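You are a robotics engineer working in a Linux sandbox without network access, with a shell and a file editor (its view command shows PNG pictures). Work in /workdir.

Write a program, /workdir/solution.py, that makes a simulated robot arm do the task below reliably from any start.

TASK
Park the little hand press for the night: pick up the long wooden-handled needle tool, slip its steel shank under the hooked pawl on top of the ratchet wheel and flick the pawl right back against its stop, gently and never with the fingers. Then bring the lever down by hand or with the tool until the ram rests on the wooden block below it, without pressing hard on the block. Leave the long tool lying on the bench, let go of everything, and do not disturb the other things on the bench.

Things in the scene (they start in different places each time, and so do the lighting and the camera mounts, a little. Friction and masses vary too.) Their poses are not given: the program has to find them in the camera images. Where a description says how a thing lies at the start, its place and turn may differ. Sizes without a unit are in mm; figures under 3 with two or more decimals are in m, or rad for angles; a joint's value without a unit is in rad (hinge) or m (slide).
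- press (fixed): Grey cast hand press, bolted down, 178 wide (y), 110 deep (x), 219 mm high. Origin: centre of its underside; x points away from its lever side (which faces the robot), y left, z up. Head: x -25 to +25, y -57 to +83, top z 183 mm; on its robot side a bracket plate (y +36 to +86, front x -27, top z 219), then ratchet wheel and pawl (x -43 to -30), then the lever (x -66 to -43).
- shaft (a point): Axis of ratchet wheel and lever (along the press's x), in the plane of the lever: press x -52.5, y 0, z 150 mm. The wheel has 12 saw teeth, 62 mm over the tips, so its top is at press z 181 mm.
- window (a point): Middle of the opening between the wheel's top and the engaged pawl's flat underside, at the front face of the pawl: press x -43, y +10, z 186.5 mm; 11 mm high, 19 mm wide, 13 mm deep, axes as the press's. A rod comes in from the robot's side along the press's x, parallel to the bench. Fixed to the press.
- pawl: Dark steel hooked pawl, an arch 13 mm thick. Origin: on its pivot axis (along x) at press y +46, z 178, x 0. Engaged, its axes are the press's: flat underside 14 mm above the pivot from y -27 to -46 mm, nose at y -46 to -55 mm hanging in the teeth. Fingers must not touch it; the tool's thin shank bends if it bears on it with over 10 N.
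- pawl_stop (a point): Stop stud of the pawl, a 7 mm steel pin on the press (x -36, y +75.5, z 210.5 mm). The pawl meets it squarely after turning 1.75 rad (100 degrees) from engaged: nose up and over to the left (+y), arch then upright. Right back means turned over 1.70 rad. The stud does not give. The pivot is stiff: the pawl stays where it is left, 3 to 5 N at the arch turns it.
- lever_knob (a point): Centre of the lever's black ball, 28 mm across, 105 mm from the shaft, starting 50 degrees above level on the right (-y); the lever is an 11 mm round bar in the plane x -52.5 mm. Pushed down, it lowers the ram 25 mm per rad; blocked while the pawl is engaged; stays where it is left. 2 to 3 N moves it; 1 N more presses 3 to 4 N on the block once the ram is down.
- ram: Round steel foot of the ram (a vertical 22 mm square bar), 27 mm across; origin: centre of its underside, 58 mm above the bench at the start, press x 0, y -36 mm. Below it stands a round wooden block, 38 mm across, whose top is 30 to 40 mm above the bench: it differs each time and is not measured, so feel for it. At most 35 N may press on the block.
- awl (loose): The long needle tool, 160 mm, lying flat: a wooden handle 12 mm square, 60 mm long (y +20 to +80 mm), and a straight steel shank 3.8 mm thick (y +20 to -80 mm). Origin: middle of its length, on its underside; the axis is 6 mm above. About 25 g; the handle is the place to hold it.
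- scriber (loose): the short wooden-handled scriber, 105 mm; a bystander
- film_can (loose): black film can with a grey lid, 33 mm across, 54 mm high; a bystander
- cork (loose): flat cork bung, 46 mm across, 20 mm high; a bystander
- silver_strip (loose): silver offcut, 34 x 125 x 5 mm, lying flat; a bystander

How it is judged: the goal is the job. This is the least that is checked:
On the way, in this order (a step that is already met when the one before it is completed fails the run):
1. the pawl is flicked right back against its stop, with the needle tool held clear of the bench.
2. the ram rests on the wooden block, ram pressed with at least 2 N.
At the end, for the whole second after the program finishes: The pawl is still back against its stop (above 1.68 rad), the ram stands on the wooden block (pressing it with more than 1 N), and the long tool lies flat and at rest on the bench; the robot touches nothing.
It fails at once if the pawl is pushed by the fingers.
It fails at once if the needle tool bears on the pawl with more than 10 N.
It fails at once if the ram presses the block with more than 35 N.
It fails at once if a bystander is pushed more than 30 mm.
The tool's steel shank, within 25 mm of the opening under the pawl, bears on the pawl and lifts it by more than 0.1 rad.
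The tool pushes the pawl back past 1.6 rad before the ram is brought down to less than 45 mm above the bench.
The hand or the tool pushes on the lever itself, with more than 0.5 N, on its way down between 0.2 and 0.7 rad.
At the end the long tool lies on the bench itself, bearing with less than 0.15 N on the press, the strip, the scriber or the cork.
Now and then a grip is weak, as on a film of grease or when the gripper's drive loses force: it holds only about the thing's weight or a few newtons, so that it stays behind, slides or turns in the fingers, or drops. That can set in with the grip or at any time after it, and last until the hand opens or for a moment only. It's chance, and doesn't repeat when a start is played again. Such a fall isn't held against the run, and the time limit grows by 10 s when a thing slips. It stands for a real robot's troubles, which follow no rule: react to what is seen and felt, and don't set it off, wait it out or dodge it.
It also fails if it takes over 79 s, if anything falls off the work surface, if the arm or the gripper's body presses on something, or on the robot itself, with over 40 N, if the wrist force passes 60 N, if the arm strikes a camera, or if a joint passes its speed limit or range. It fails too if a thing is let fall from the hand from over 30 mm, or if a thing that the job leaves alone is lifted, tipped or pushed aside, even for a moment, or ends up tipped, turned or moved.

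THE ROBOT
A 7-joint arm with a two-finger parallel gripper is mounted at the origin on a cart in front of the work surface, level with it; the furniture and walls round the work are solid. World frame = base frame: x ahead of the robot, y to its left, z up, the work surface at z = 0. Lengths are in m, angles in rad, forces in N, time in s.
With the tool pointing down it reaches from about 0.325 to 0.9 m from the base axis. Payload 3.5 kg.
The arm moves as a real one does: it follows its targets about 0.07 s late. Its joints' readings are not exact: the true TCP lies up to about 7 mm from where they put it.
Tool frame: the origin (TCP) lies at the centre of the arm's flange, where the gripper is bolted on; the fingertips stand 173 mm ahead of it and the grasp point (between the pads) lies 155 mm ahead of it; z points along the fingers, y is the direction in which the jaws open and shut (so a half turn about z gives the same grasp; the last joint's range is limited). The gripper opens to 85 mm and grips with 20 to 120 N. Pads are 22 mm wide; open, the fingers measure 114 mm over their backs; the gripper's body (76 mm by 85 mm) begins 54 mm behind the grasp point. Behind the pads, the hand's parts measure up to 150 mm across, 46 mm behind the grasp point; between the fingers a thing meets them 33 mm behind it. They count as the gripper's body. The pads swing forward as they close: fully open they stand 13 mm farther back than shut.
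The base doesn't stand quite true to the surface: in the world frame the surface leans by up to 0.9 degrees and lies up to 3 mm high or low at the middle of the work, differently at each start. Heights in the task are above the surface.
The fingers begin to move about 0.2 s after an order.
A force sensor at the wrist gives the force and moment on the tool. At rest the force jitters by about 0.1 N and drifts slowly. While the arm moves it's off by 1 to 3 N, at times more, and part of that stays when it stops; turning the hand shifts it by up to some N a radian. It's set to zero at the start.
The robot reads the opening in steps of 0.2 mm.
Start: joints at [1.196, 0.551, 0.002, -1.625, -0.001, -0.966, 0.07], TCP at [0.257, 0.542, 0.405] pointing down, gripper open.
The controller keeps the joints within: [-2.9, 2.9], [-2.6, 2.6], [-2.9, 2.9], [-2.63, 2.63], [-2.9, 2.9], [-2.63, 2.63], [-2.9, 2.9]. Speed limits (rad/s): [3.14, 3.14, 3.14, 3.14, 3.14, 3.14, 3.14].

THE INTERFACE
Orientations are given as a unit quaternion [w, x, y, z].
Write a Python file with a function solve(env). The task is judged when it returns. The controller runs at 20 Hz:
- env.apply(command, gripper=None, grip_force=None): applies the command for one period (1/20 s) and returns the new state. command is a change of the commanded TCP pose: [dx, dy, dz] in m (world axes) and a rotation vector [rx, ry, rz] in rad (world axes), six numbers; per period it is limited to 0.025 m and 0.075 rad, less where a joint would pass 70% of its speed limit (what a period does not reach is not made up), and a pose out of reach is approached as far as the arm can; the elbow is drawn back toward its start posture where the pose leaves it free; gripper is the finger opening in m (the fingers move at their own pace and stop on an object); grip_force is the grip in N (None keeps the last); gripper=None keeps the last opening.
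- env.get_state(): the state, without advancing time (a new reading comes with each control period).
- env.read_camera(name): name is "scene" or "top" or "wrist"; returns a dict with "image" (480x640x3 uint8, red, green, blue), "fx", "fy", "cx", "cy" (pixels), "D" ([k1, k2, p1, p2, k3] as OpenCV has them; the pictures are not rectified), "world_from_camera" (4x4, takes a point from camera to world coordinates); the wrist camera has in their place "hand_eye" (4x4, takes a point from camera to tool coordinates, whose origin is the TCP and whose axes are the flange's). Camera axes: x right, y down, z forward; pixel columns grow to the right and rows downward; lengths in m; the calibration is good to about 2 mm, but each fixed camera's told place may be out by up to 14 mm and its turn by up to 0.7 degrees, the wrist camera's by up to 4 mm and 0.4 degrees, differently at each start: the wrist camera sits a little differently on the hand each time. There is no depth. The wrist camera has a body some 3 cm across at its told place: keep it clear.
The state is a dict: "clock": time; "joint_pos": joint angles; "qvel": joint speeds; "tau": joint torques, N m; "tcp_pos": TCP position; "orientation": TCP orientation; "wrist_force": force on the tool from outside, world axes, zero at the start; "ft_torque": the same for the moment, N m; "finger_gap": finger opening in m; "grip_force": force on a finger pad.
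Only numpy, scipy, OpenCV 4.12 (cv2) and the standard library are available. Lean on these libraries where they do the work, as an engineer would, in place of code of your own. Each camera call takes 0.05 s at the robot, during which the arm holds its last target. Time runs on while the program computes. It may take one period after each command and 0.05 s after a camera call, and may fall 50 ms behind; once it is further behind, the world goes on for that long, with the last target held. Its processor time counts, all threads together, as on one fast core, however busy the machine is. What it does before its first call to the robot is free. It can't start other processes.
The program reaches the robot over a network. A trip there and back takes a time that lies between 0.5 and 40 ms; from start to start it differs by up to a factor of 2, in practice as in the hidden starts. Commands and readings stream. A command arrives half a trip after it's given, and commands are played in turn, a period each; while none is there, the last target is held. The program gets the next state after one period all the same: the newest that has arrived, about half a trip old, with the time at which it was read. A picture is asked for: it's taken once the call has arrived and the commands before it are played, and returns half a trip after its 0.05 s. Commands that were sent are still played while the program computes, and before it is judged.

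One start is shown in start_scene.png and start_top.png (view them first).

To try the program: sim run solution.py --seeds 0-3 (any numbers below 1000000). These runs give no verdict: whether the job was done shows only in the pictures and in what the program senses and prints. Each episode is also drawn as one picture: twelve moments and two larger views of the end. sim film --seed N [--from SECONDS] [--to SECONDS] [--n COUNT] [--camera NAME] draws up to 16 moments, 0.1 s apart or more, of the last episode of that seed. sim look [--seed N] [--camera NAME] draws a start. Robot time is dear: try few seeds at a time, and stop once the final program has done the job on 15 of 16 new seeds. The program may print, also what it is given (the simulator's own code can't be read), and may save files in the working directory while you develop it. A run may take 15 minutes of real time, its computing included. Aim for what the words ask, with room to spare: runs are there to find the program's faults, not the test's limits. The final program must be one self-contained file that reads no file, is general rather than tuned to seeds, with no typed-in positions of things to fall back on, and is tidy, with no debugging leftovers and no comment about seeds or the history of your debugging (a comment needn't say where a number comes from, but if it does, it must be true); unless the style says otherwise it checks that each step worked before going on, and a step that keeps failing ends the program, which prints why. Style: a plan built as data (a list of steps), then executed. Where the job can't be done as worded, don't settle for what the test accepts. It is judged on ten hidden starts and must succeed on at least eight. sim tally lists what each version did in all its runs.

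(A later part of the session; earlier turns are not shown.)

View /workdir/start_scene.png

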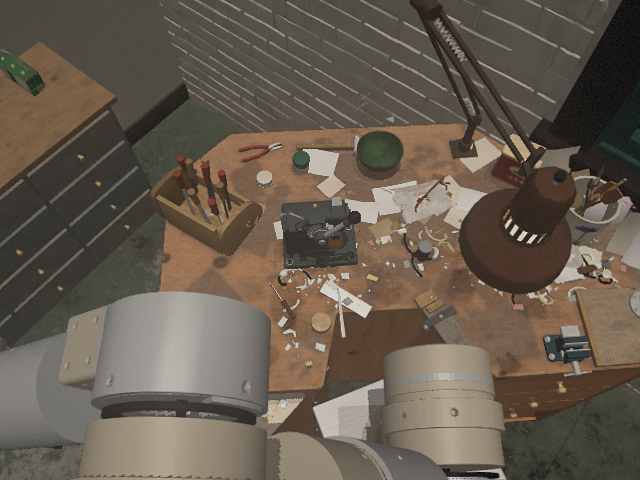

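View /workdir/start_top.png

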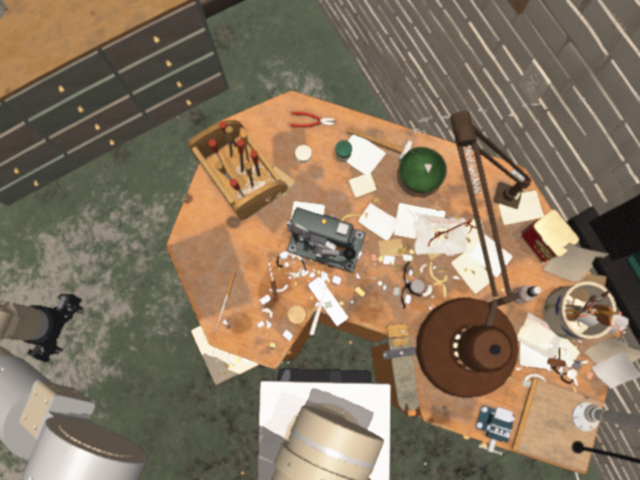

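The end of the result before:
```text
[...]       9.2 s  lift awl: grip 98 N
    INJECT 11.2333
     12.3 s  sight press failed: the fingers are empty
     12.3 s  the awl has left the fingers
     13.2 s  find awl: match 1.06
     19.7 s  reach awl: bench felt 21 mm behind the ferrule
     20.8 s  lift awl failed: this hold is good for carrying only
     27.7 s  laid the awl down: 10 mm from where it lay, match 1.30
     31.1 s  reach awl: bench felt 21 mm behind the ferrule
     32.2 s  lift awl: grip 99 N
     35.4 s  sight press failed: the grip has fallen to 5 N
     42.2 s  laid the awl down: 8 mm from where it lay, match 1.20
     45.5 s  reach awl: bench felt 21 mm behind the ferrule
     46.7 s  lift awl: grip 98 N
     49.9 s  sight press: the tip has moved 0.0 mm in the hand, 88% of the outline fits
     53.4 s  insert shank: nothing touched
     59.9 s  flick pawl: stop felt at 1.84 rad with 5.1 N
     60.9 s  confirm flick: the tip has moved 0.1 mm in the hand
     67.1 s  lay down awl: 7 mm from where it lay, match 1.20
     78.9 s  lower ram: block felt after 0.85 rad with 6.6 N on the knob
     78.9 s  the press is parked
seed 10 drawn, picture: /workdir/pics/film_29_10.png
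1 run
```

```bash
cd /workdir && wc solution.py && sed -n 1,480p solution.py
```

```bash
cd /workdir && sed -n 481,1000p solution.py
```

```bash
cd /workdir && sed -n '1001,$p' solution.py; cat dev.py audit.py show.py; sim tally
```

```text
  951  5019 42232 solution.py
"""Park the hand press: flick the pawl back with the awl, then lower the ram onto its block.

The job is the list PLAN at the end of this file. The press and the tip of the held awl are
measured in one and the same wrist picture, so that most calibration errors cancel. The bench,
the pawl's stop and the wooden block are found by feel.
Units: m, rad, N, s; shapes of things are written in mm.
"""
from collections import Counter, namedtuple

import cv2
import numpy as np
from scipy.ndimage import uniform_filter1d
from scipy.optimize import least_squares
from scipy.spatial.transform import Rotation

cv2.setNumThreads(1)

MM = 1e-3
DT = 0.05
UP = np.array([0.0, 0.0, 1.0])

# Hand
LEAN_BACK = (0.17, 0.0)                     # brings the held awl's tip into the picture
LEAN_LEFT = (0.0, 0.27)                     # keeps the wrist away from the lamp, right of the lever
PINCH = np.array([0.0, 0.0, 0.1685])        # where the awl's axis passes between the pads
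GRIP_FORCE = 100.0
OPENING, NARROW_OPENING = 0.032, 0.024
CRUISE = 0.29                               # height of PINCH at which the hand clears everything
HOVER = 0.08                                # height of PINCH for a close look at the awl
TURN_SPEED, LAST_JOINT_SPEED = 1.4, 1.7
RAMP = 7                                    # periods to get up to speed
FINGER_EDGE_TO_PINCH = np.array([0.0, 5.0, 4.0]) * MM       # fingers shut, leaning left; press's axes
SEARCH_HEIGHT = 0.35
SEARCH_PATTERN = [(0.42, 0.55), (0.37, 0.1), (0.52, 0.35), (0.42, -0.2)]    # radius, bearing
RIGHT_LIMIT = -0.13                         # the search keeps left of this, away from the lamp
LAST_CALL = 72.0                            # too late to start fetching a fallen awl

# Awl
AXIS_HEIGHT = 6 * MM
STEEL = 95.0 * MM                           # bare steel, from the brass ferrule to the tip
GRIP_PLACES = (21 * MM, 33 * MM, 45 * MM)   # behind the ferrule's front; the first is for working
SHANK_RADIUS = 1.9 * MM
MOST_SHIFT = 4 * MM                         # of the tip in the hand; more calls for a new grasp

# Press, in its own frame
OILER = np.array([7.6, 10.2, 187.2]) * MM
OVERLOOK = np.array([-148.0, 22.0, 320.0]) * MM     # here the awl is clear, however it hangs
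FORECOURT = np.array([-185.0, 0.0, 290.0]) * MM     # from here the bench before the press is seen
SIGHTING = np.array([-145.0, 22.0, 262.0]) * MM     # from here the tip is seen against the head
PRESS_FRONT, PRESS_BACK, PRESS_SIDE = -74 * MM, 60 * MM, 90 * MM
PIVOT = np.array([0.0, 46.0, 178.0]) * MM
PAWL_UNDERSIDE = 14 * MM
PAWL_STOP = 1.75
PAWL_REACH = 38 * MM                        # how far out along the underside the shank bears
WINDOW_ANGLE = -0.1                         # puts the shank halfway up the opening under the pawl
PAWL_FACE = -43 * MM
TIP_IN, TIP_OUT = -33.5 * MM, -54 * MM      # x of the tip: under the pawl, and clear in front of it
SHAFT = np.array([-52.5, 0.0, 150.0]) * MM
LEVER_LENGTH = 105 * MM
LEVER_START = np.radians(50)
KNOB_RADIUS = 14 * MM
BLOCK_TURNS = (0.72, 1.12)                  # lever travel to the highest and to the lowest block


class StepFailed(Exception):
    """A step did not do what it should."""


class Slipped(StepFailed):
    """The awl is not held well enough to go on."""


class Hopeless(StepFailed):
    """A failure that another try cannot mend."""


# ---------------------------------------------------------------- geometry

def unit(v):
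    return v / np.linalg.norm(v, axis=-1, keepdims=True)


def turn(yaw):
    return Rotation.from_euler("z", yaw).as_matrix()


def hand_rotation(yaw, lean):
    return Rotation.from_euler("ZYX", [yaw, -lean[0], np.pi - lean[1]]).as_matrix()


def nearest_angle(angle, to):
    return to + (angle - to + np.pi) % (2 * np.pi) - np.pi


class Pose:
    """Place and turn of the press: x, y, z, yaw, pitch, roll."""

    def __init__(self, values):
        self.values = np.array(values, float)
        self.yaw = self.values[3]
        self.rotation = Rotation.from_euler("ZYX", self.values[3:]).as_matrix()

    def world(self, local):
        return np.asarray(local) @ self.rotation.T + self.values[:3]

    def local(self, world):
        return (world - self.values[:3]) @ self.rotation


def knob_centre(travel):
    angle = LEVER_START - travel
    return SHAFT + LEVER_LENGTH * np.array([0.0, -np.cos(angle), np.sin(angle)])


def under_pawl(angle, x=TIP_IN):
    """Where the shank's axis is when it bears on the pawl at this angle, in the press's frame."""
    c, s = np.cos(angle), np.sin(angle)
    above = PAWL_UNDERSIDE - SHANK_RADIUS
    return PIVOT + (x, above * s - PAWL_REACH * c, above * c + PAWL_REACH * s)


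# ---------------------------------------------------------------- pictures

class View:
    """A picture with its camera's pose."""

    def __init__(self, shot, world_from_camera):
        self.image = shot["image"].astype(np.float32)
        self.focal = np.array([shot["fx"], shot["fy"]])
        self.centre = np.array([shot["cx"], shot["cy"]])
        self.distortion = np.asarray(shot["D"], float)
        self.rotation, self.eye = world_from_camera[:3, :3], world_from_camera[:3, 3]

    def project(self, points):
        local = (points - self.eye) @ self.rotation
        flat = local[..., :2] / np.maximum(local[..., 2:], 0.01)
        r2 = np.minimum((flat ** 2).sum(-1, keepdims=True), 2.0)
        k1, k2 = self.distortion[:2]
        return flat * (1 + k1 * r2 + k2 * r2 ** 2) * self.focal + self.centre

    def colours(self, points):
        return lookup(self.image, self.project(points))

    def plan(self, centre, height, half, cell):
        """The picture redrawn on a level square, and the world points of its cells."""
        steps = np.arange(-half, half + cell / 2, cell)
        x, y = np.meshgrid(centre[0] + steps, centre[1] + steps)
        points = np.dstack([x, y, np.full_like(x, height)])
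        return self.colours(points), points


def lookup(image, pixels):
    return cv2.remap(image, pixels.astype(np.float32), None, cv2.INTER_LINEAR)


def warmth(colours):
    """Red over blue, whatever the brightness: about 0 on steel, 0.2 or more on wood and brass."""
    return (colours[..., 0] - colours[..., 2]) / (colours.sum(-1) + 20)


# ---------------------------------------------------------------- seeing the press

def press_patches():
    """Points on and just behind the press, with their rough colours."""
    knob, shaft = knob_centre(0) / MM, SHAFT / MM
    groups = [
        ([OILER / MM] * 3, (230, 180, 70)),
        ([(x, y, 183) for x in (-12, 2, 16) for y in (-10, 28, 42, 56, 70)], (60, 75, 75)),
        ([(x, y, 212) for x in (-5, 5) for y in (-41, -31)], (190, 190, 195)),
        ([knob + (x, y, 0) for x in (-6, 6) for y in (-6, 6)], (15, 15, 15)),
        ([shaft + (knob - shaft) * f for f in (0.33, 0.48, 0.6)], (150, 150, 155)),
        ([(40, y, 183) for y in (-45, -15, 15, 45, 75)], (190, 140, 105)),
    ]
    return (np.vstack([points for points, _ in groups]) * MM,
            np.vstack([[colour] * len(points) for points, colour in groups]).astype(float))


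def spot_press(view, centre, half):
    """Rough pose: try every small warm spot as the brass oiler, at every turn. Gives (pose, score)."""
    colours, points = view.plan(centre, OILER[2], half, 2 * MM)
    warm = cv2.GaussianBlur(colours[..., 0] - colours[..., 2], (0, 0), 1)
    spot = warm - cv2.dilate(warm, cv2.circle(np.zeros((15, 15), np.uint8), (7, 7), 6, 1))
    is_top = spot == cv2.dilate(spot, np.ones((9, 9)))
    oilers = points[is_top][np.argsort(-spot[is_top])[:40]]

    patches, expected = press_patches()
    expected = unit((expected - expected.mean(0)).ravel())
    yaws = np.radians(np.arange(-70, 71, 2))
    offsets = np.stack([(patches - OILER) @ turn(yaw).T for yaw in yaws])
    scores = []
    for oiler in oilers:
        seen = view.colours(oiler + offsets)
        seen = (seen - seen.mean(1, keepdims=True)).reshape(len(yaws), -1)
        scores.append(seen @ expected / (np.linalg.norm(seen, axis=1) + 1e-6))
    i, j = np.unravel_index(np.argmax(scores), np.shape(scores))
    return Pose([*(oilers[i] - turn(yaws[j]) @ OILER), yaws[j], 0, 0]), scores[i][j]


# An outline is a table of samples: point (mm), tangent, outward offset for round things (mm),
# and shade (+1 brighter inside, -1 darker inside, 0 either).

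def line(a, b, count, shade=0, radius=0):
    a, b = np.array(a, float), np.array(b, float)
    points = a + np.outer((np.arange(count) + 0.5) / count, b - a)
    return np.c_[points, np.tile([*unit(b - a), radius, shade], (count, 1))]


def rod(a, b, radius, count):
    return np.r_[line(a, b, count, 0, radius), line(b, a, count, 0, radius)]


def ball(centre, radius, count, shade):
    angles = np.arange(count) * 2 * np.pi / count
    return np.array([(*centre, -np.sin(a), np.cos(a), 0, radius, shade) for a in angles])


def disc(centre, radius, count, shade):
    samples = ball(centre, 0, count, shade)
    samples[:, :3] += radius * np.cross(samples[:, 3:6], UP)
    return samples


def polygon(corners, count, shade=0):
    return np.vstack([line(a, b, count, shade) for a, b in zip(corners, corners[1:] + corners[:1])])


BOLD_OUTLINE = np.vstack([
    ball(OILER / MM, 4.6, 12, +1),
    ball(knob_centre(0) / MM, 13.6, 32, -1),
    polygon([(-11, -47, 211.7), (11, -47, 211.7), (11, -25, 211.7), (-11, -25, 211.7)], 5, +1),  # ram
    line((24, -15, 178.4), (24, 75, 178.4), 10, -1),                                             # head
    line((18, 82.2, 178.4), (-5, 82.2, 178.4), 8, -1),
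])
FULL_OUTLINE = np.vstack([
    BOLD_OUTLINE,
    rod((-52.5, -16.1, 169.2), (-52.5, -42.4, 200.6), 5.35, 8),                                  # lever
    rod((-42, 75.5, 210.5), (-30, 75.5, 210.5), 3.35, 5),                                        # stop
    disc((-42.9, 77, 17.7), 9.25, 12, +1),                                                       # washers
    disc((-42.9, -73.1, 17.7), 9.25, 12, +1),
])


def draw_outline(view, outline, pose):
    """Pixels of an outline's samples, and their outward normals."""
    points = pose.world(outline[:, :3] * MM)
    tangents = outline[:, 3:6] @ pose.rotation.T
    points += outline[:, 6:7] * MM * unit(np.cross(points - view.eye, tangents))
    pixels = view.project(points)
    along = unit(view.project(points + tangents * 0.1 * MM) - pixels)
    return pixels, along[:, ::-1] * (-1, 1)


def edge_image(view):
    return cv2.GaussianBlur(np.sqrt(view.image), (0, 0), 0.7)


def find_edges(image, pixels, normals, shades, reach):
    """The nearest strong edge along each normal: its pixel, and whether there is one."""
    steps = np.arange(-reach - 0.5, reach + 0.51, 0.25)
    profile = lookup(image, pixels[:, None] + steps[:, None] * normals[:, None])
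    drop, steps = profile[:, :-4] - profile[:, 4:], steps[2:-2]
    strength = np.linalg.norm(drop, axis=-1) * (drop.sum(-1) * shades[:, None] >= 0)
    best = (np.sqrt(strength) * np.exp(-0.5 * (steps / reach) ** 2)).argmax(1)
    top = np.take_along_axis(strength, best[:, None], 1)
    weight = np.maximum(strength - 0.6 * top, 0) * (abs(steps - steps[best, None]) < 1.6)
    shift = weight @ steps / (weight.sum(1) + 1e-9)
    inside = ((pixels > reach + 1) & (pixels < np.array(image.shape[1::-1]) - reach - 2)).all(1)
    return pixels + shift[:, None] * normals, inside & (top[:, 0] > 0.2) & (abs(steps[best]) < reach)


def fit_press(view, guess):
    """Pull the press's outline onto the picture's edges. Gives (pose, share of samples that fit)."""
    image = edge_image(view)
    prior = np.r_[guess.values[:4], 0, 0]
    spread = np.array([0.02, 0.02, 0.01, 0.2, 0.008, 0.008])
    pose = guess
    for outline, reach in ((BOLD_OUTLINE, 14), (BOLD_OUTLINE, 7),
                           (FULL_OUTLINE, 7), (FULL_OUTLINE, 4), (FULL_OUTLINE, 3)):
        pixels, normals = draw_outline(view, outline, pose)
        edges, found = find_edges(image, pixels, normals, outline[:, 7], reach)

        def misses(values):
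            return ((draw_outline(view, outline, Pose(values))[0] - edges) * normals).sum(1)[found]

        def cost(values):
            scaled = misses(values) / (reach / 4)
            return np.r_[np.sign(scaled) * np.sqrt(np.log1p(scaled ** 2)), (values - prior) / spread]

        pose = Pose(least_squares(cost, pose.values, x_scale=spread, ftol=1e-3, max_nfev=10).x)
    return pose, np.sum(abs(misses(pose.values)) < 1) / len(outline)


# ---------------------------------------------------------------- seeing the awl

Match = namedtuple("Match", "ferrule heading score")    # front of the ferrule, heading of the tip
Shank = namedtuple("Shank", "ferrule heading tip")      # tip is None where it does not stand out


def spot_awl(view, centre, half):
    """Rough place of the lying awl: a long grey line that ends in a yellowish handle.

    Gives the best Match, with a score of up to 1.5.
    """
    cell = 1.5 * MM
    colours, points = view.plan(centre, AXIS_HEIGHT, half, cell)
    yellowness = (colours[..., 1] - colours[..., 2]) / (colours.sum(-1) + 20)
    layers = np.dstack([warmth(colours), yellowness, np.log(colours[..., 2] + 10)])
    size = len(layers)

    def cells(mm):
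        return round(mm * MM / cell)

    def beside(layer, mm):
        return np.roll(layer, cells(mm), 0), np.roll(layer, -cells(mm), 0)

    best = Match(None, None, -1.0)
    for heading in np.radians(np.arange(0, 180, 2)):
        spin = cv2.getRotationMatrix2D(((size - 1) / 2,) * 2, np.degrees(heading), 1)
        warm, yellow, light = cv2.split(cv2.blur(cv2.warpAffine(layers, spin, (size, size)), (3, 1)))
        greyer = (np.minimum(*beside(warm, 4.5)) - warm) / 0.06
        lighter = (light - np.maximum(*beside(light, 4.5)) - 0.1) / 0.3 * (warm < 0.08)
        grey_line = np.clip(np.maximum(greyer, lighter), 0, 1)
        wood = np.clip((yellow - np.maximum(*beside(yellow, 10.5))) / 0.025, 0, 1) * (warm > 0.12)
        shank = cv2.blur(grey_line, (cells(94) | 1, 1))
        handle = cv2.blur(wood, (cells(54) | 1, 3))
        for way in (1, -1):
            score = np.roll(shank, -way * cells(47), 1) * (0.5 + np.roll(handle, way * cells(35), 1))
            _, top, _, where = cv2.minMaxLoc(score)
            if top > best.score:
                offset = cv2.invertAffineTransform(spin) @ (*where, 1) * cell
                best = Match(points[0, 0] + (*offset, 0), heading + np.pi * (way < 0), top)
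    return best


def falls(profile, count):
    """At each sample, by how much the count samples after it lie below the count before it."""
    ramp = np.linspace(1, 0.3, count)
    return np.convolve(profile, np.r_[-ramp[::-1], 0, ramp] / ramp.sum(), "same")


def peak(values, allowed):
    return np.argmax(np.where(allowed, values, -np.inf))


def trace_shank(view, ferrule, heading):
    """The bare steel near a guess, on the guess's level plane: a Shank, or None if there is none."""
    forward, left = turn(heading)[:, 0], turn(heading)[:, 1]
    along = np.arange(-30, 125, 0.25) * MM

    def strip(start, slope, across):
        sideways = (start + slope * along)[:, None] + across
        return view.colours(ferrule + along[:, None, None] * forward + sideways[..., None] * left)

    def ridge(colours, flank):
        blue = np.log(colours[..., 2] + 10)
        return blue - np.maximum(np.roll(blue, flank, 1), np.roll(blue, -flank, 1))

    across = np.arange(-64, 65) * 0.25 * MM
    votes = np.clip(ridge(strip(0, 0, across), 13), 0, 0.5)
    rows = np.flatnonzero((along > 5 * MM) & (along < 80 * MM))[::5]
    share = np.linspace(0, 1, len(rows))
    ends = np.arange(16, 113)
    columns = np.rint(ends[:, None, None] * (1 - share) + ends[None, :, None] * share).astype(int)
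    totals = cv2.GaussianBlur(votes[rows, columns].mean(-1), (0, 0), 2)
    _, contrast, _, (far, near) = cv2.minMaxLoc(totals)
    if contrast < 0.1:
        return None
    slope = (across[ends[far]] - across[ends[near]]) / (along[rows[-1]] - along[rows[0]])
    start = across[ends[near]] - slope * along[rows[0]]

    colours = cv2.GaussianBlur(strip(start, slope, np.array([-3.2, -1, 0, 1, 3.2]) * MM), (1, 3), 0)

    # The ferrule: yellow brass with grey steel in front of it and, 6 mm back, redder wood.
    red, green, blue = np.log(colours[:, 1:4] + 10).mean(1).T
    to_steel = falls(green - blue, 12)
    to_wood = np.roll(falls(red - green, 12), 25)
    yellow_ahead = np.roll(uniform_filter1d(green - blue, 16), -12)
    likeness = np.minimum(to_steel, 0.2) + np.clip(to_wood, 0, 0.12) - np.maximum(yellow_ahead - 0.12, 0)
    rough = peak(likeness, abs(along) < 22 * MM)
    if likeness[rough] < 0.1:
        return None
    base = along[peak(falls(np.minimum(green - blue, yellow_ahead[rough] + 0.25), 6),
                      abs(along - along[rough]) < 2 * MM)]

    # The tip: where the light line ends.
    stands_out = np.clip(ridge(colours[:, ::2], 1)[:, 1], 0, 0.3)
    end = along[np.argmax(np.cumsum((stands_out - 0.12) * (along > base)))]
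    to_nothing = falls(stands_out, 8)
    tip = peak(to_nothing, abs(along - end + 2 * MM) < 4 * MM)

    def point(distance):
        return ferrule + distance * forward + (start + slope * distance) * left

    return Shank(point(base), heading + np.arctan(slope), point(along[tip]) if to_nothing[tip] > 0.12 else None)


# ---------------------------------------------------------------- the arm

# A push round a pivot. place(angle) is the path, at radius from the pivot; the stop lies between
# the angles earliest and latest, and counts as met when the force is rise over the drag.
# The hand may yield sideways by up to give, which keeps friction out of the force.
Arc = namedtuple("Arc", "place radius start earliest latest fast slow rise most_force least_drag give")


class Arm:
    """Moves a chosen point of the hand; the hand points down, with a yaw and a lean."""

    def __init__(self, env):
        self.env = env
        self.state = env.get_state()
        self.position, self.rotation = self.reading()
        self.yaw, self.lean = np.arctan2(self.rotation[1, 0], self.rotation[0, 0]), (0.0, 0.0)
        self.point = PINCH
        self.zero = np.zeros(3)
        self.forces = []

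    def reading(self):
        rotation = Rotation.from_quat(self.state["orientation"], scalar_first=True).as_matrix()
        return np.array(self.state["tcp_pos"]), rotation

    def where(self, point=None):
        position, rotation = self.reading()
        return position + rotation @ (self.point if point is None else point)

    def target(self):
        return self.position + self.rotation @ self.point

    def force(self, count=1):
        return np.mean(self.forces[-count:], 0) - self.zero

    def tare(self):
        self.zero = np.mean(self.forces[-4:], 0)

    def command(self, place, **grip):
        rotation = hand_rotation(self.yaw, self.lean)
        position = place - rotation @ self.point
        spin = Rotation.from_matrix(rotation @ self.rotation.T).as_rotvec()
        self.state = self.env.apply(np.r_[position - self.position, spin], **grip)
        self.position, self.rotation = position, rotation
        self.forces.append(np.array(self.state["wrist_force"]))

    def hold(self, seconds, **grip):
        for _ in range(round(seconds / DT)):
            self.command(self.target(), **grip)

    def settle(self):
        """Come to rest, and take the readings as the target from here on."""
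        self.hold(0.25)
        self.position, self.rotation = self.reading()

    def move(self, *places, yaw=None, lean=None, speed=0.35):
        """Pass smoothly through places; the hand turns on the longest level stretch."""
        start = np.r_[self.target(), self.yaw, self.lean]
        attitude = np.r_[self.yaw if yaw is None else yaw, lean or self.lean]
        legs = np.c_[np.diff([start[:3], *places], axis=0), np.zeros((len(places), 3))]
        legs[np.argmax(np.linalg.norm(legs[:, :2], axis=1)), 3:] = attitude - start[3:]
        swing = np.diff([np.arctan2(p[1], p[0]) for p in (start, *places)])
        times = 1e-6 + np.max([np.linalg.norm(legs[:, :3], axis=1) / speed,
                               np.linalg.norm(legs[:, 3:], axis=1) / TURN_SPEED,
                               abs(legs[:, 3] - swing) / LAST_JOINT_SPEED], 0)
        clock = np.arange(1 - RAMP // 2, np.ceil(times.sum() / DT) + RAMP // 2 + 1) * DT
        done = np.clip((clock[:, None] - (np.cumsum(times) - times)) / times, 0, 1)
        for goal in start + uniform_filter1d(done, RAMP, axis=0, mode="nearest") @ legs:
            self.yaw, self.lean = goal[3], goal[4:]
            self.command(goal[:3])

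    def travel(self, *places, yaw, lean=LEAN_BACK, height=CRUISE):
        """Go up to a safe height, across, and down through places."""
        over = [np.r_[p[:2], max(p[2], height)] for p in (self.target(), places[0])]
        self.move(*over, *places, yaw=yaw, lean=lean)

    def feel(self, goal, speed, limit):
        """Go straight for goal until the force against the move passes limit; True if it did."""
        start = self.target()
        way, length = unit(goal - start), np.linalg.norm(goal - start)
        for gone in np.arange(speed * DT, length + speed * DT, speed * DT):
            self.command(start + way * min(gone, length))
            if -self.force() @ way > limit:
                return True
        return False
```

```text

    def push_to_stop(self, arc, watch=None):
        """Push a stiff pivot along an Arc until it meets its stop. Gives (angle, force) there.

        The stop shows as a rise of the force over the pivot's drag, which is learnt on the way.
        """
        angle, pushes, aside = arc.start, [0.0], np.zeros(3)
        while angle < arc.latest:
            way = unit(arc.place(angle + 1e-3) - arc.place(angle))
            push, load = -self.force() @ way, np.linalg.norm(self.force())
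            if watch:
                watch(angle, -self.force(4) @ way)
            if angle > 0.3:
                pushes.append(push)
            rise = push - max(np.median(pushes[-40:]), arc.least_drag)
            if angle > arc.earliest and (rise > arc.rise or load > arc.most_force):
                return angle, push
            if load > arc.most_force:
                raise StepFailed(f"{load:.0f} N at {angle:.2f} rad, well before the stop")
            braking = arc.slow + 4 * max(0, arc.earliest - angle) * arc.radius
            speed = min(braking, arc.fast if angle > 0.08 else 0.012)
            if rise > 0.8 and angle > arc.earliest:
                speed = arc.slow / 4
            elif load > arc.most_force - 2:
                speed = arc.slow
            angle += speed * DT / arc.radius
            aside = np.clip(aside + 0.03 * MM * (self.force() + push * way), -arc.give, arc.give)
            self.command(arc.place(angle) + aside)
        raise StepFailed(f"no stop felt up to {angle:.2f} rad")

    def look(self, camera="wrist"):
        shot = self.env.read_camera(camera)
        if camera != "wrist":
            return View(shot, np.asarray(shot["world_from_camera"]))
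        self.state = self.env.get_state()
        world_from_tool = np.eye(4)
        world_from_tool[:3, 3], world_from_tool[:3, :3] = self.reading()
        return View(shot, world_from_tool @ shot["hand_eye"])


# ---------------------------------------------------------------- the job

Hold = namedtuple("Hold", "ferrule tip")        # the held awl, in the tool frame


class Job:
    """What is known so far, and the steps of the plan."""

    def __init__(self, env):
        self.arm = Arm(env)
        self.press = None           # Pose
        self.sighted = False        # whether self.press comes from the wrist camera
        self.awl = None             # Match, while the awl is known to lie there
        self.home = None            # the hand's place and yaw at the first grasp
        self.shut = False           # whether the fingers were shut on the awl and not opened since
        self.fallen = False         # whether the last grasp was of an awl that had fallen
        self.grip_place = GRIP_PLACES[0]
        self.blocked_grasps = 0
        self.held = None            # Hold, as last seen
        self.pinch = PINCH          # PINCH as the wrist camera sees it
        self.pawl_at_most = 0.0     # the farthest the pawl can have been turned

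    def say(self, text):
        print(f"{self.arm.state['clock']:5.1f} s  {text}")

    # Checks

    def fingers_empty(self):
        return self.arm.state["finger_gap"] < 4 * MM

    def check_grip(self, if_weak=Slipped):
        if self.fingers_empty():
            raise Slipped("the fingers are empty")
        if self.arm.state["grip_force"] < 0.4 * GRIP_FORCE:
            raise if_weak(f"the grip has fallen to {self.arm.state['grip_force']:.0f} N")

    def trace_held(self, view):
        """The held shank and its seeming length as a share of the true one.

        The share is 0 if the tip is not seen, and endless if the shank runs out of the picture.
        """
        arm = self.arm
        shank = trace_shank(view, arm.where(PINCH) + turn(arm.yaw)[:, 0] * self.grip_place, arm.yaw)
        if shank is None or shank.tip is None:
            return shank, 0.0
        if view.project(shank.tip)[1] < 4:
            return shank, np.inf
        return shank, np.linalg.norm(shank.tip - shank.ferrule) / STEEL

    def see_held(self, view):
        """A Hold, if the awl is seen about level in the fingers: its length gives its distance."""
        shank, share = self.trace_held(view)
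        if abs(share - 1) > 0.055:
            return None
        position, rotation = self.arm.reading()
        return Hold(*((view.eye + (end - view.eye) / share - position) @ rotation
                      for end in (shank.ferrule, shank.tip)))

    def check_held(self, view):
        """At SIGHTING: the awl must sit much as it did. In doubt, look again from a step aside."""
        now = self.see_held(view)
        if now is None or self.tip_shift(now) > MOST_SHIFT:
            self.arm.move(self.press.world(SIGHTING + (-8 * MM, 6 * MM, 0)))
            self.arm.hold(0.1)
            now = self.see_held(self.arm.look())
        if now is None:
            raise Slipped("the awl's tip is not where it should be")
        report = f"the tip has moved {self.tip_shift(now) / MM:.1f} mm in the hand"
        if self.tip_shift(now) > MOST_SHIFT:
            raise Slipped(report)
        self.held = now
        return report

    def tip_shift(self, now):
        return np.linalg.norm(now.tip - (self.held or now).tip)

    def refit_press(self, view, *guesses):
        pose, share = max((fit_press(view, guess) for guess in guesses), key=lambda fit: fit[1])
        self.sighted = share > 0.5
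        if not self.sighted:
            raise StepFailed(f"only {share:.0%} of the press's outline fits the picture")
        self.press = pose
        return f"{share:.0%} of the outline fits"

    def has_room(self, place, heading):
        """Whether the hand, and its camera in front, clear the press with PINCH down at place."""
        hand = np.array([(60, 0, 0), (30, 45, 0), (30, -45, 0), (-70, 35, 0), (-70, -35, 0)]) * MM
        x, y, _ = self.press.local(place + hand @ turn(heading).T).T
        return not np.any((x > PRESS_FRONT) & (x < PRESS_BACK) & (abs(y) < PRESS_SIDE))

    # Steps

    def find_press(self):
        for camera in ("top", "scene"):
            self.press, score = spot_press(self.arm.look(camera), (0.6, 0.0), 0.36)
            if score > 0.75:
                return f"match {score:.2f}"
        raise StepFailed("no press in the pictures")

    def awl_sightings(self):
        """Look for the awl from one place after another, the likeliest first; yields good matches."""
        arm = self.arm

        def look_from(place, centre, half):
            arm.travel(place, yaw=np.arctan2(place[1], place[0]))
            arm.settle()
            return spot_awl(arm.look(), centre, half)

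        if arm.target()[2] < 2 * HOVER:
            arm.move(np.r_[arm.target()[:2], 1.3 * HOVER])
            arm.settle()
            found = spot_awl(arm.look(), arm.target(), 0.17)
            if found.score > 0.8:
                yield found
        places = [turn(bearing) @ (radius, 0, SEARCH_HEIGHT) for radius, bearing in SEARCH_PATTERN]
        if self.home:
            places[:1] = sorted([places[0], self.press.world(FORECOURT)],
                                key=lambda place: np.linalg.norm(place - arm.target()))
        for place in places:
            found = look_from(place, place[:2] + 0.09 * unit(place[:2]), 0.27)
            above = np.r_[found.ferrule[:2] - 0.07 * unit(found.ferrule[:2]), CRUISE]
            if found.score > 0.9:
                yield found
            elif found.score > 0.5 and np.hypot(*above[:2]) > 0.3 and above[1] > RIGHT_LIMIT:
                # A doubtful match must show at the same place from a second viewpoint.
                again = look_from(above, found.ferrule, 0.18)
                if again.score > (0.55 if np.linalg.norm(again.ferrule - found.ferrule) < 0.015 else 0.9):
                    yield again

    def find_awl(self):
        self.arm.point = PINCH
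        self.arm.hold(DT, gripper=OPENING if self.home else 0.085)
        self.awl = next(self.awl_sightings(), None)
        if self.awl is None:
            raise StepFailed("no awl to be seen on the bench")
        return f"match {self.awl.score:.2f}"

    def reach_awl(self):
        """Bring the open fingers down beside the handle, until they feel the bench."""
        arm = self.arm
        arm.point = PINCH
        fallen = self.fallen = self.home is not None and not awl_at_home(self)
        (ferrule, heading, _), self.awl = self.awl, None

        def over_handle(height, behind):
            return np.r_[(ferrule - turn(heading) @ (behind, -self.pinch[1], 0))[:2], height]

        def choose_grip():
            if not fallen:
                return GRIP_PLACES[0]
            roomy = [g for g in GRIP_PLACES if self.has_room(over_handle(0, g), heading)]
            if not roomy:
                raise Hopeless("the awl lies too close to the press for the hand")
            return roomy[self.blocked_grasps % len(roomy)]

        hover = over_handle(HOVER, choose_grip() + 0.01 * fallen)
        arm.hold(DT, gripper=NARROW_OPENING if fallen else OPENING)
        if np.linalg.norm(hover - arm.target()) > 0.05:
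            heading = nearest_angle(heading, np.arctan2(ferrule[1], ferrule[0]) + 0.1)
            arm.travel(hover, yaw=heading)
        else:
            heading = nearest_angle(heading, arm.yaw)
            arm.move(hover, yaw=heading)
        for height in (0.04, 0.034) if fallen else (0.028, 0.019):
            arm.settle()
            shank = trace_shank(arm.look(), ferrule, heading)
            if shank is None:
                raise StepFailed("the awl is not where it was seen")
            ferrule, heading = shank.ferrule, shank.heading
            self.grip_place = choose_grip()
            arm.tare()
            arm.move(over_handle(height, self.grip_place), yaw=heading)

        touched = (fallen and arm.feel(over_handle(0.019, self.grip_place), 0.02, 2.0)
                   or arm.feel(over_handle(-0.012, self.grip_place), 0.010, 2.0))
        arm.move(arm.target() + 2 * MM * UP)
        if not touched:
            raise StepFailed("the fingertips did not meet the bench")
        if fallen and self.press.local(arm.target())[2] > 18 * MM:
            self.blocked_grasps += 1
            raise StepFailed("something is in the way of the fingers")
        self.home = self.home or (arm.target(), heading)
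        return f"bench felt {self.grip_place / MM:.0f} mm behind the ferrule"

    def lift_awl(self):
        arm = self.arm
        self.shut = True
        arm.hold(0.5, gripper=0.0, grip_force=GRIP_FORCE)
        self.check_grip()
        lying = self.see_held(arm.look())
        arm.move(arm.target() + 25 * MM * UP)
        self.check_grip()

        tip = self.press.local(arm.target() + turn(arm.yaw)[:, 0] * (self.grip_place + STEEL))
        if self.fallen and PRESS_FRONT - 0.01 < tip[0] < PRESS_BACK and abs(tip[1]) < PRESS_SIDE:
            out_from_under = self.press.rotation @ (PRESS_FRONT - 0.012 - tip[0], 0, 0.04)
            arm.move(arm.target() + out_from_under, speed=0.15)
        arm.hold(0.1)
        lifted = self.see_held(arm.look())
        if lying and not lifted:    # something white behind the tip can hide it at one height
            arm.move(arm.target() + 25 * MM * UP)
            arm.hold(0.1)
            lifted = self.see_held(arm.look())
        self.check_grip()
        if lying and not lifted:
            raise Slipped("the tip did not come up with the hand")
        agree = lying and lifted and np.linalg.norm(lifted.tip - lying.tip) < 1.5 * MM
        self.held = lifted if agree else None
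        if self.fallen and (not agree or self.grip_place != GRIP_PLACES[0]):
            raise Slipped("this hold is good for carrying only")
        return f"grip {arm.state['grip_force']:.0f} N"

    def sight_press(self):
        arm = self.arm
        arm.point = PINCH
        if self.sighted:
            arm.travel(self.press.world(OVERLOOK), self.press.world(SIGHTING), yaw=self.press.yaw)
        else:
            arm.travel(self.press.world(OVERLOOK), yaw=self.press.yaw)
            arm.settle()
            view = arm.look()
            self.refit_press(view, self.press, spot_press(view, self.press.world(OILER), 0.045)[0])
            self.check_grip()
            arm.move(self.press.world(SIGHTING), yaw=self.press.yaw)
        arm.settle()
        view = arm.look()
        self.check_grip()
        report = f"{self.check_held(view)}, {self.refit_press(view, self.press)}"
        self.pinch = self.held.ferrule - unit(self.held.tip - self.held.ferrule) * self.grip_place
        return report

    def insert_shank(self):
        arm, press = self.arm, self.press
        arm.point = self.held.tip

        def window(x):
            return press.world(under_pawl(WINDOW_ANGLE, x))

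        arm.move(window(TIP_OUT - 3 * MM) + 0.05 * UP, window(TIP_OUT), yaw=press.yaw, speed=0.15)
        arm.settle()
        self.check_grip(StepFailed)
        arm.tare()
        arm.move(window(PAWL_FACE - 4 * MM))
        if arm.feel(window(PAWL_FACE + 3 * MM), 0.006, 1.5) or arm.feel(window(TIP_IN), 0.012, 1.5):
            arm.move(window(TIP_OUT))
            raise Slipped("the tip met something on its way under the pawl")
        arm.hold(0.2)
        arm.tare()
        return "nothing touched"

    def flick_pawl(self):
        arm, press = self.arm, self.press
        loose_until = self.pawl_at_most + 0.2

        def watch(angle, push):
            self.pawl_at_most = max(self.pawl_at_most, angle)
            self.check_grip(StepFailed)
            if angle > loose_until and push < 1.6:
                raise Slipped(f"the awl gives way under the pawl, at {angle:.2f} rad")

        arc = Arc(place=lambda angle: press.world(under_pawl(angle)), radius=PAWL_REACH,
                  start=WINDOW_ANGLE, earliest=PAWL_STOP - 0.05, latest=PAWL_STOP + 0.3,
                  fast=0.017, slow=0.006, rise=2.0, most_force=7.5, give=0.0,
                  least_drag=4.5 if self.pawl_at_most > 1.5 else 2.5)
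        try:
            angle, push = arm.push_to_stop(arc, watch)
            arm.hold(0.1)
            arm.move(arc.place(angle - 0.25))
        finally:
            arm.move(arm.target() + press.rotation[:, 0] * (TIP_OUT - TIP_IN), speed=0.1)
        return f"stop felt at {angle:.2f} rad with {push:.1f} N"

    def confirm_flick(self):
        """What was felt was the stop only if the tip was where the arm put it."""
        arm = self.arm
        arm.point = PINCH
        arm.move(arm.target() + 0.045 * UP, self.press.world(SIGHTING), speed=0.2)
        arm.hold(0.15)
        return self.check_held(arm.look())

    def lower_level_awl(self, place):
        arm = self.arm
        start = place + (18 if self.fallen else 8) * MM * UP
        if arm.target()[2] > start[2]:
            arm.move(start, speed=0.25)
        arm.hold(0.15)
        arm.tare()
        arm.feel(place - 3 * MM * UP, 0.008, 2.0)

    def lower_hanging_awl(self, place, steep):
        """With a loose grip, and a steep tip trailing, the bench turns the awl level."""
        arm = self.arm
        arm.hold(DT, grip_force=20.0)
        arm.tare()
        if steep:
            arm.move(arm.target() + 0.07 * turn(arm.yaw)[:, 0])
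        if arm.feel(place + 18 * MM * UP, 0.07, 15.0):
            arm.move(place + 0.13 * UP)
            raise StepFailed("the awl is stuck on its way down")
        arm.feel(place - 3 * MM * UP, 0.010, 8.0)

    def lay_down_awl(self, height=CRUISE):
        """Put the awl back where it first lay, and see that it lies there."""
        arm = self.arm
        arm.point = PINCH
        place, yaw = self.home
        forward = turn(yaw)[:, 0]
        place = place - forward * (self.grip_place - GRIP_PLACES[0])
        share = 1.0
        if not self.fingers_empty() and np.linalg.norm(place - arm.target()) > 0.06:
            arm.travel(place + 0.13 * UP, yaw=yaw, height=height)
            arm.settle()
            _, share = self.trace_held(arm.look())
        if self.fingers_empty():
            self.shut = False
            raise Slipped("the awl has left the fingers")
        if share > 0.9:
            self.lower_level_awl(place)
        else:
            self.lower_hanging_awl(place, steep=share < 0.6)
        arm.command(arm.target() + 1 * MM * UP)
        arm.hold(0.45, gripper=OPENING)
        self.shut = False
        arm.move(np.r_[place[:2], HOVER])
        arm.settle()
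        found = spot_awl(arm.look(), place + 0.03 * forward, 0.14)
        astray = np.linalg.norm((found.ferrule - place - forward * self.grip_place)[:2])
        if found.score < 0.45 or astray > 0.04:
            raise Slipped("the awl does not lie where it was put")
        self.awl = found
        return f"{astray / MM:.0f} mm from where it lay, match {found.score:.2f}"

    def lower_ram(self):
        arm, press = self.arm, self.press
        arm.point = self.pinch

        def on_knob(travel):
            """The shut fingertips bear on the knob with their right edge, square to the lever."""
            angle = LEVER_START - travel
            behind = KNOB_RADIUS * np.array([0, np.sin(angle), np.cos(angle)])
            return press.world(knob_centre(travel) + behind + FINGER_EDGE_TO_PINCH)

        arc = Arc(place=on_knob, radius=LEVER_LENGTH, start=-0.06,
                  earliest=BLOCK_TURNS[0] - 0.06, latest=BLOCK_TURNS[1] + 0.12,
                  fast=0.04, slow=0.0045, rise=3.0, most_force=10.0, give=2.5 * MM, least_drag=1.5)
        arm.hold(DT, gripper=0.0, grip_force=GRIP_FORCE)
        arm.travel(on_knob(arc.start) + 6 * MM * UP, yaw=press.yaw, lean=LEAN_LEFT)
        arm.settle()
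        arm.tare()
        arm.move(on_knob(arc.start))
        try:
            travel, push = arm.push_to_stop(arc)
        finally:
            arm.feel(arm.target() + 2 * MM * UP, 0.008, np.inf)
            arm.move(arm.target() + 0.035 * UP)
        return f"block felt after {travel:.2f} rad with {push:.1f} N on the knob"

    def find_fallen_awl(self):
        if self.arm.state["clock"] > LAST_CALL:
            raise Hopeless("no time is left to fetch the fallen awl")
        return self.find_awl()

    def recover(self):
        """Whatever is still in the fingers goes back on the bench, carried high in case it hangs."""
        if self.shut:
            try:
                self.say(f"laid the awl down: {self.lay_down_awl(CRUISE + 0.08)}")
            except StepFailed as trouble:
                self.say(trouble)


# ---------------------------------------------------------------- the plan

# After a failure the plan goes on from the step named in `retry`; after a slip the awl is laid
# down and it goes on from `after_slip`. A step is left out when `needless` says so.
Step = namedtuple("Step", "name action retry after_slip needless", defaults=[None, lambda job: False])


def awl_lies(job):
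    return job.awl is not None


def awl_at_home(job):
    return awl_lies(job) and np.linalg.norm(job.awl.ferrule - job.home[0]) < 0.065


PLAN = [
    Step("find press", Job.find_press, "find press"),
    Step("find awl", Job.find_awl, "find awl", needless=awl_lies),
    Step("reach awl", Job.reach_awl, "find awl"),
    Step("lift awl", Job.lift_awl, "find awl", "find awl"),
    Step("sight press", Job.sight_press, "sight press", "find awl"),
    Step("insert shank", Job.insert_shank, "sight press", "find awl"),
    Step("flick pawl", Job.flick_pawl, "sight press", "find awl"),
    Step("confirm flick", Job.confirm_flick, "sight press", "find awl"),
    Step("lay down awl", Job.lay_down_awl, "lay down awl", "lower ram"),
    Step("lower ram", Job.lower_ram, "lower ram"),
    Step("find fallen awl", Job.find_fallen_awl, "find fallen awl", needless=awl_lies),
    Step("reach fallen awl", Job.reach_awl, "find fallen awl", needless=awl_at_home),
    Step("lift fallen awl", Job.lift_awl, "find fallen awl", "find fallen awl", awl_at_home),
    Step("put it back", Job.lay_down_awl, "put it back", "find fallen awl", awl_at_home),
]
TRIES = 4


def solve(env):
    job = Job(env)
    names = [step.name for step in PLAN]
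    failures = Counter()
    index = 0
    while index < len(PLAN):
        step = PLAN[index]
        index += 1
        if step.needless(job):
            continue
        try:
            report = step.action(job)
            job.say(f"{step.name}: {report}")
        except StepFailed as trouble:
            job.say(f"{step.name} failed: {trouble}")
            failures[step.name] += 1
            if isinstance(trouble, Hopeless) or failures[step.name] == TRIES:
                job.recover()
                job.say(f"giving up at '{step.name}': {trouble}")
                return
            if isinstance(trouble, Slipped):
                job.recover()
                index = names.index(step.after_slip)
            else:
                index = names.index(step.retry)
    job.say("the press is parked")
```

```text
import sys,pickle,time,traceback; sys.path.insert(0,'/workdir')
import numpy as np
np.set_printoptions(precision=4,suppress=True,linewidth=200)
import solution
class L(list):
    def __init__(s,k): s.k=k
    def append(s,x): super().append(0);pickle.dump((s.k,x),L.f);L.f.flush()
class Tap:
    def __init__(s,e):
        s.e=e;s.log=L('l');s.pics=L('p');n=f'd/run_{int(time.time()*1000)%10**9}.pkl';L.f=open(n,'wb');print('log',n)
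    def ctx(s):
        f=sys._getframe(2);n=[];job=None
        while f:
            if isinstance(f.f_locals.get('self'),solution.Job): n.append(f.f_code.co_name);job=f.f_locals['self']
            f=f.f_back
        return (n[-1] if n else ''),job
    def get_state(s): return s.e.get_state()
    def apply(s,c,**k):
        st=s.e.apply(c,**k);n,j=s.ctx()
        s.log.append(dict(st,step=n,cp=j.arm.position+c[:3],point=j.arm.point,zero=j.arm.zero,press=None if j.press is None else j.press.values));return st
    def read_camera(s,n):
        c=s.e.read_camera(n);t,j=s.ctx();s.pics.append(dict(c,state=s.e.get_state(),tag=t,i=len(s.log),yaw=j.arm.yaw,press=None if j.press is None else j.press.values));return c
def solve(env):
    t=Tap(env)
    try: solution.solve(t)
    except Exception: print(traceback.format_exc())
from an import *
import glob
ims=[]
fs=sorted(glob.glob('d/run_?????????.pkl'))[-int(sys.argv[1]):]
for f in fs:
    l,p=load(f);o=f[-7:-4]+' '
    for step in('insert_shank','flick_pawl','lower_ram'):
        L=[s for s in l if s['step']==step]
        if not L: continue
        P=Pose(L[-1]['press']);q=np.array([P.local(s['tcp_pos']+Rotation.from_quat(s['orientation'],scalar_first=True).apply(s['point'])) for s in L])*1e3
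        F=np.array([(s['wrist_force']-s['zero'])@P.rotation for s in L]);n=np.linalg.norm(F,axis=1)
        if step=='insert_shank': o+=f"ins {n[-40:].max():.1f} "
        if step=='flick_pawl': i=np.argmax(n>.8);o+=f"| touch z {q[i,2]:.1f} mid {n[:-45].max():.1f} peak {n.max():.1f} "
        if step=='lower_ram':
            a=np.arctan2(q[:,2]-154,-(q[:,1]-5))-np.arctan2(14,105);push=F[:,1]*np.sin(a)+F[:,2]*np.cos(a);k=len(L)-60+push[-60:].argmax()
            o+=f"| lever drag {np.median(push[k-25:k-5]):.1f} peak {push[k]:.1f} load {n[-100:].max():.1f} "
    w=np.array([np.linalg.norm(s['wrist_force']) for s in l]);q=np.abs([s['joint_pos'] for s in l]).max(0)
    print(o,f"| wrist {w.max():.0f} in {l[w.argmax()]['step']} q4 {q[3]:.2f} q7 {q[6]:.2f} minq6 {min(-s['joint_pos'][5] for s in l):.2f}")
    for c in [c for c in p if c['tag']=='confirm_flick'][-1:]:
        v,_=mk(c);P,s=fit_press(v,Pose(c['press']));u=v.project(P.world([-.036,.07,.225]));x0,y0=int(u[0])-40,max(int(u[1])-35,0)
        im=cv2.resize(np.clip(v.image[y0:y0+80,x0:x0+96]*1.7,0,255).astype(np.uint8),None,fx=5,fy=5,interpolation=cv2.INTER_CUBIC)
        for a,col in((1.75,(255,0,0)),(1.68,(0,255,255))):
          for x in(-43,-36,-30):
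            u=v.project(P.world(PIVOT+np.array([x,21.4*np.sin(a)-53.5*np.cos(a),21.4*np.cos(a)+53.5*np.sin(a)])*MM));cv2.circle(im,tuple(((u-(x0,y0)+.5)*5).astype(int).tolist()),2,col,-1)
        cv2.putText(im,f[-7:-4],(5,390),0,.7,(255,0,255),2);ims.append(im)
mont(ims,4,'m.png')
from an import *
ims=[]
for a in sys.argv[1:]:
    f,idx=a.split(':');l,p=load(f'd/run_{f}.pkl')
    print([(i,c['tag'][:9],round(c['state']['clock'],1),round(c['state']['finger_gap']*1e3,1),round(c['state']['grip_force'])) for i,c in enumerate(p)])
    for i in idx.split(','):
        im=p[int(i)]['image'].copy();cv2.putText(im,f"{f[-3:]} {i} {p[int(i)]['tag']} {p[int(i)]['state']['clock']:.1f}",(5,470),0,.7,(255,255,0),2);ims.append(im)
mont(ims,3,'m.png')
version 1, p0.py: 1 runs, on seeds 0; peak wrist force 0 N, highest fall 0 mm, largest shift of a thing to be left alone 0 mm
version 2, p1.py: 1 runs, on seeds 0; peak wrist force 1 N, highest fall 0 mm, largest shift of a thing to be left alone 0 mm
version 3, p2.py: 2 runs, on seeds 0,16; peak wrist force 16 N, highest fall 0 mm, largest shift of a thing to be left alone 0 mm
version 4, p3.py: 1 runs, on seeds 0; peak wrist force 2 N, highest fall 0 mm, largest shift of a thing to be left alone 0 mm
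version 5, dev.py: 3 runs, on seeds 0-1,16; peak wrist force 18 N, highest fall 0 mm, largest shift of a thing to be left alone 0 mm
version 6, dev.py: 12 runs, on seeds 0,4,7,11,15,19,25,36-37; peak wrist force 25 N, highest fall 0 mm, largest shift of a thing to be left alone 0 mm
version 7, i1.py: 4 runs, on seeds 2,8; peak wrist force 24 N, highest fall 79 mm, largest shift of a thing to be left alone 0 mm
version 8, i2.py: 1 runs, on seeds 3; peak wrist force 13 N, highest fall 0 mm, largest shift of a thing to be left alone 0 mm
version 9, i3.py: 2 runs, on seeds 5; peak wrist force 35 N, highest fall 210 mm, largest shift of a thing to be left alone 9 mm
version 10, i2.py: 1 runs, on seeds 6; peak wrist force 15 N, highest fall 114 mm, largest shift of a thing to be left alone 2 mm
version 11, i2.py: 1 runs, on seeds 9; peak wrist force 19 N, highest fall 103 mm, largest shift of a thing to be left alone 7 mm
version 12, i4.py: 1 runs, on seeds 10; peak wrist force 16 N, highest fall 95 mm, largest shift of a thing to be left alone 0 mm
The program as it stands hasn't run.
```

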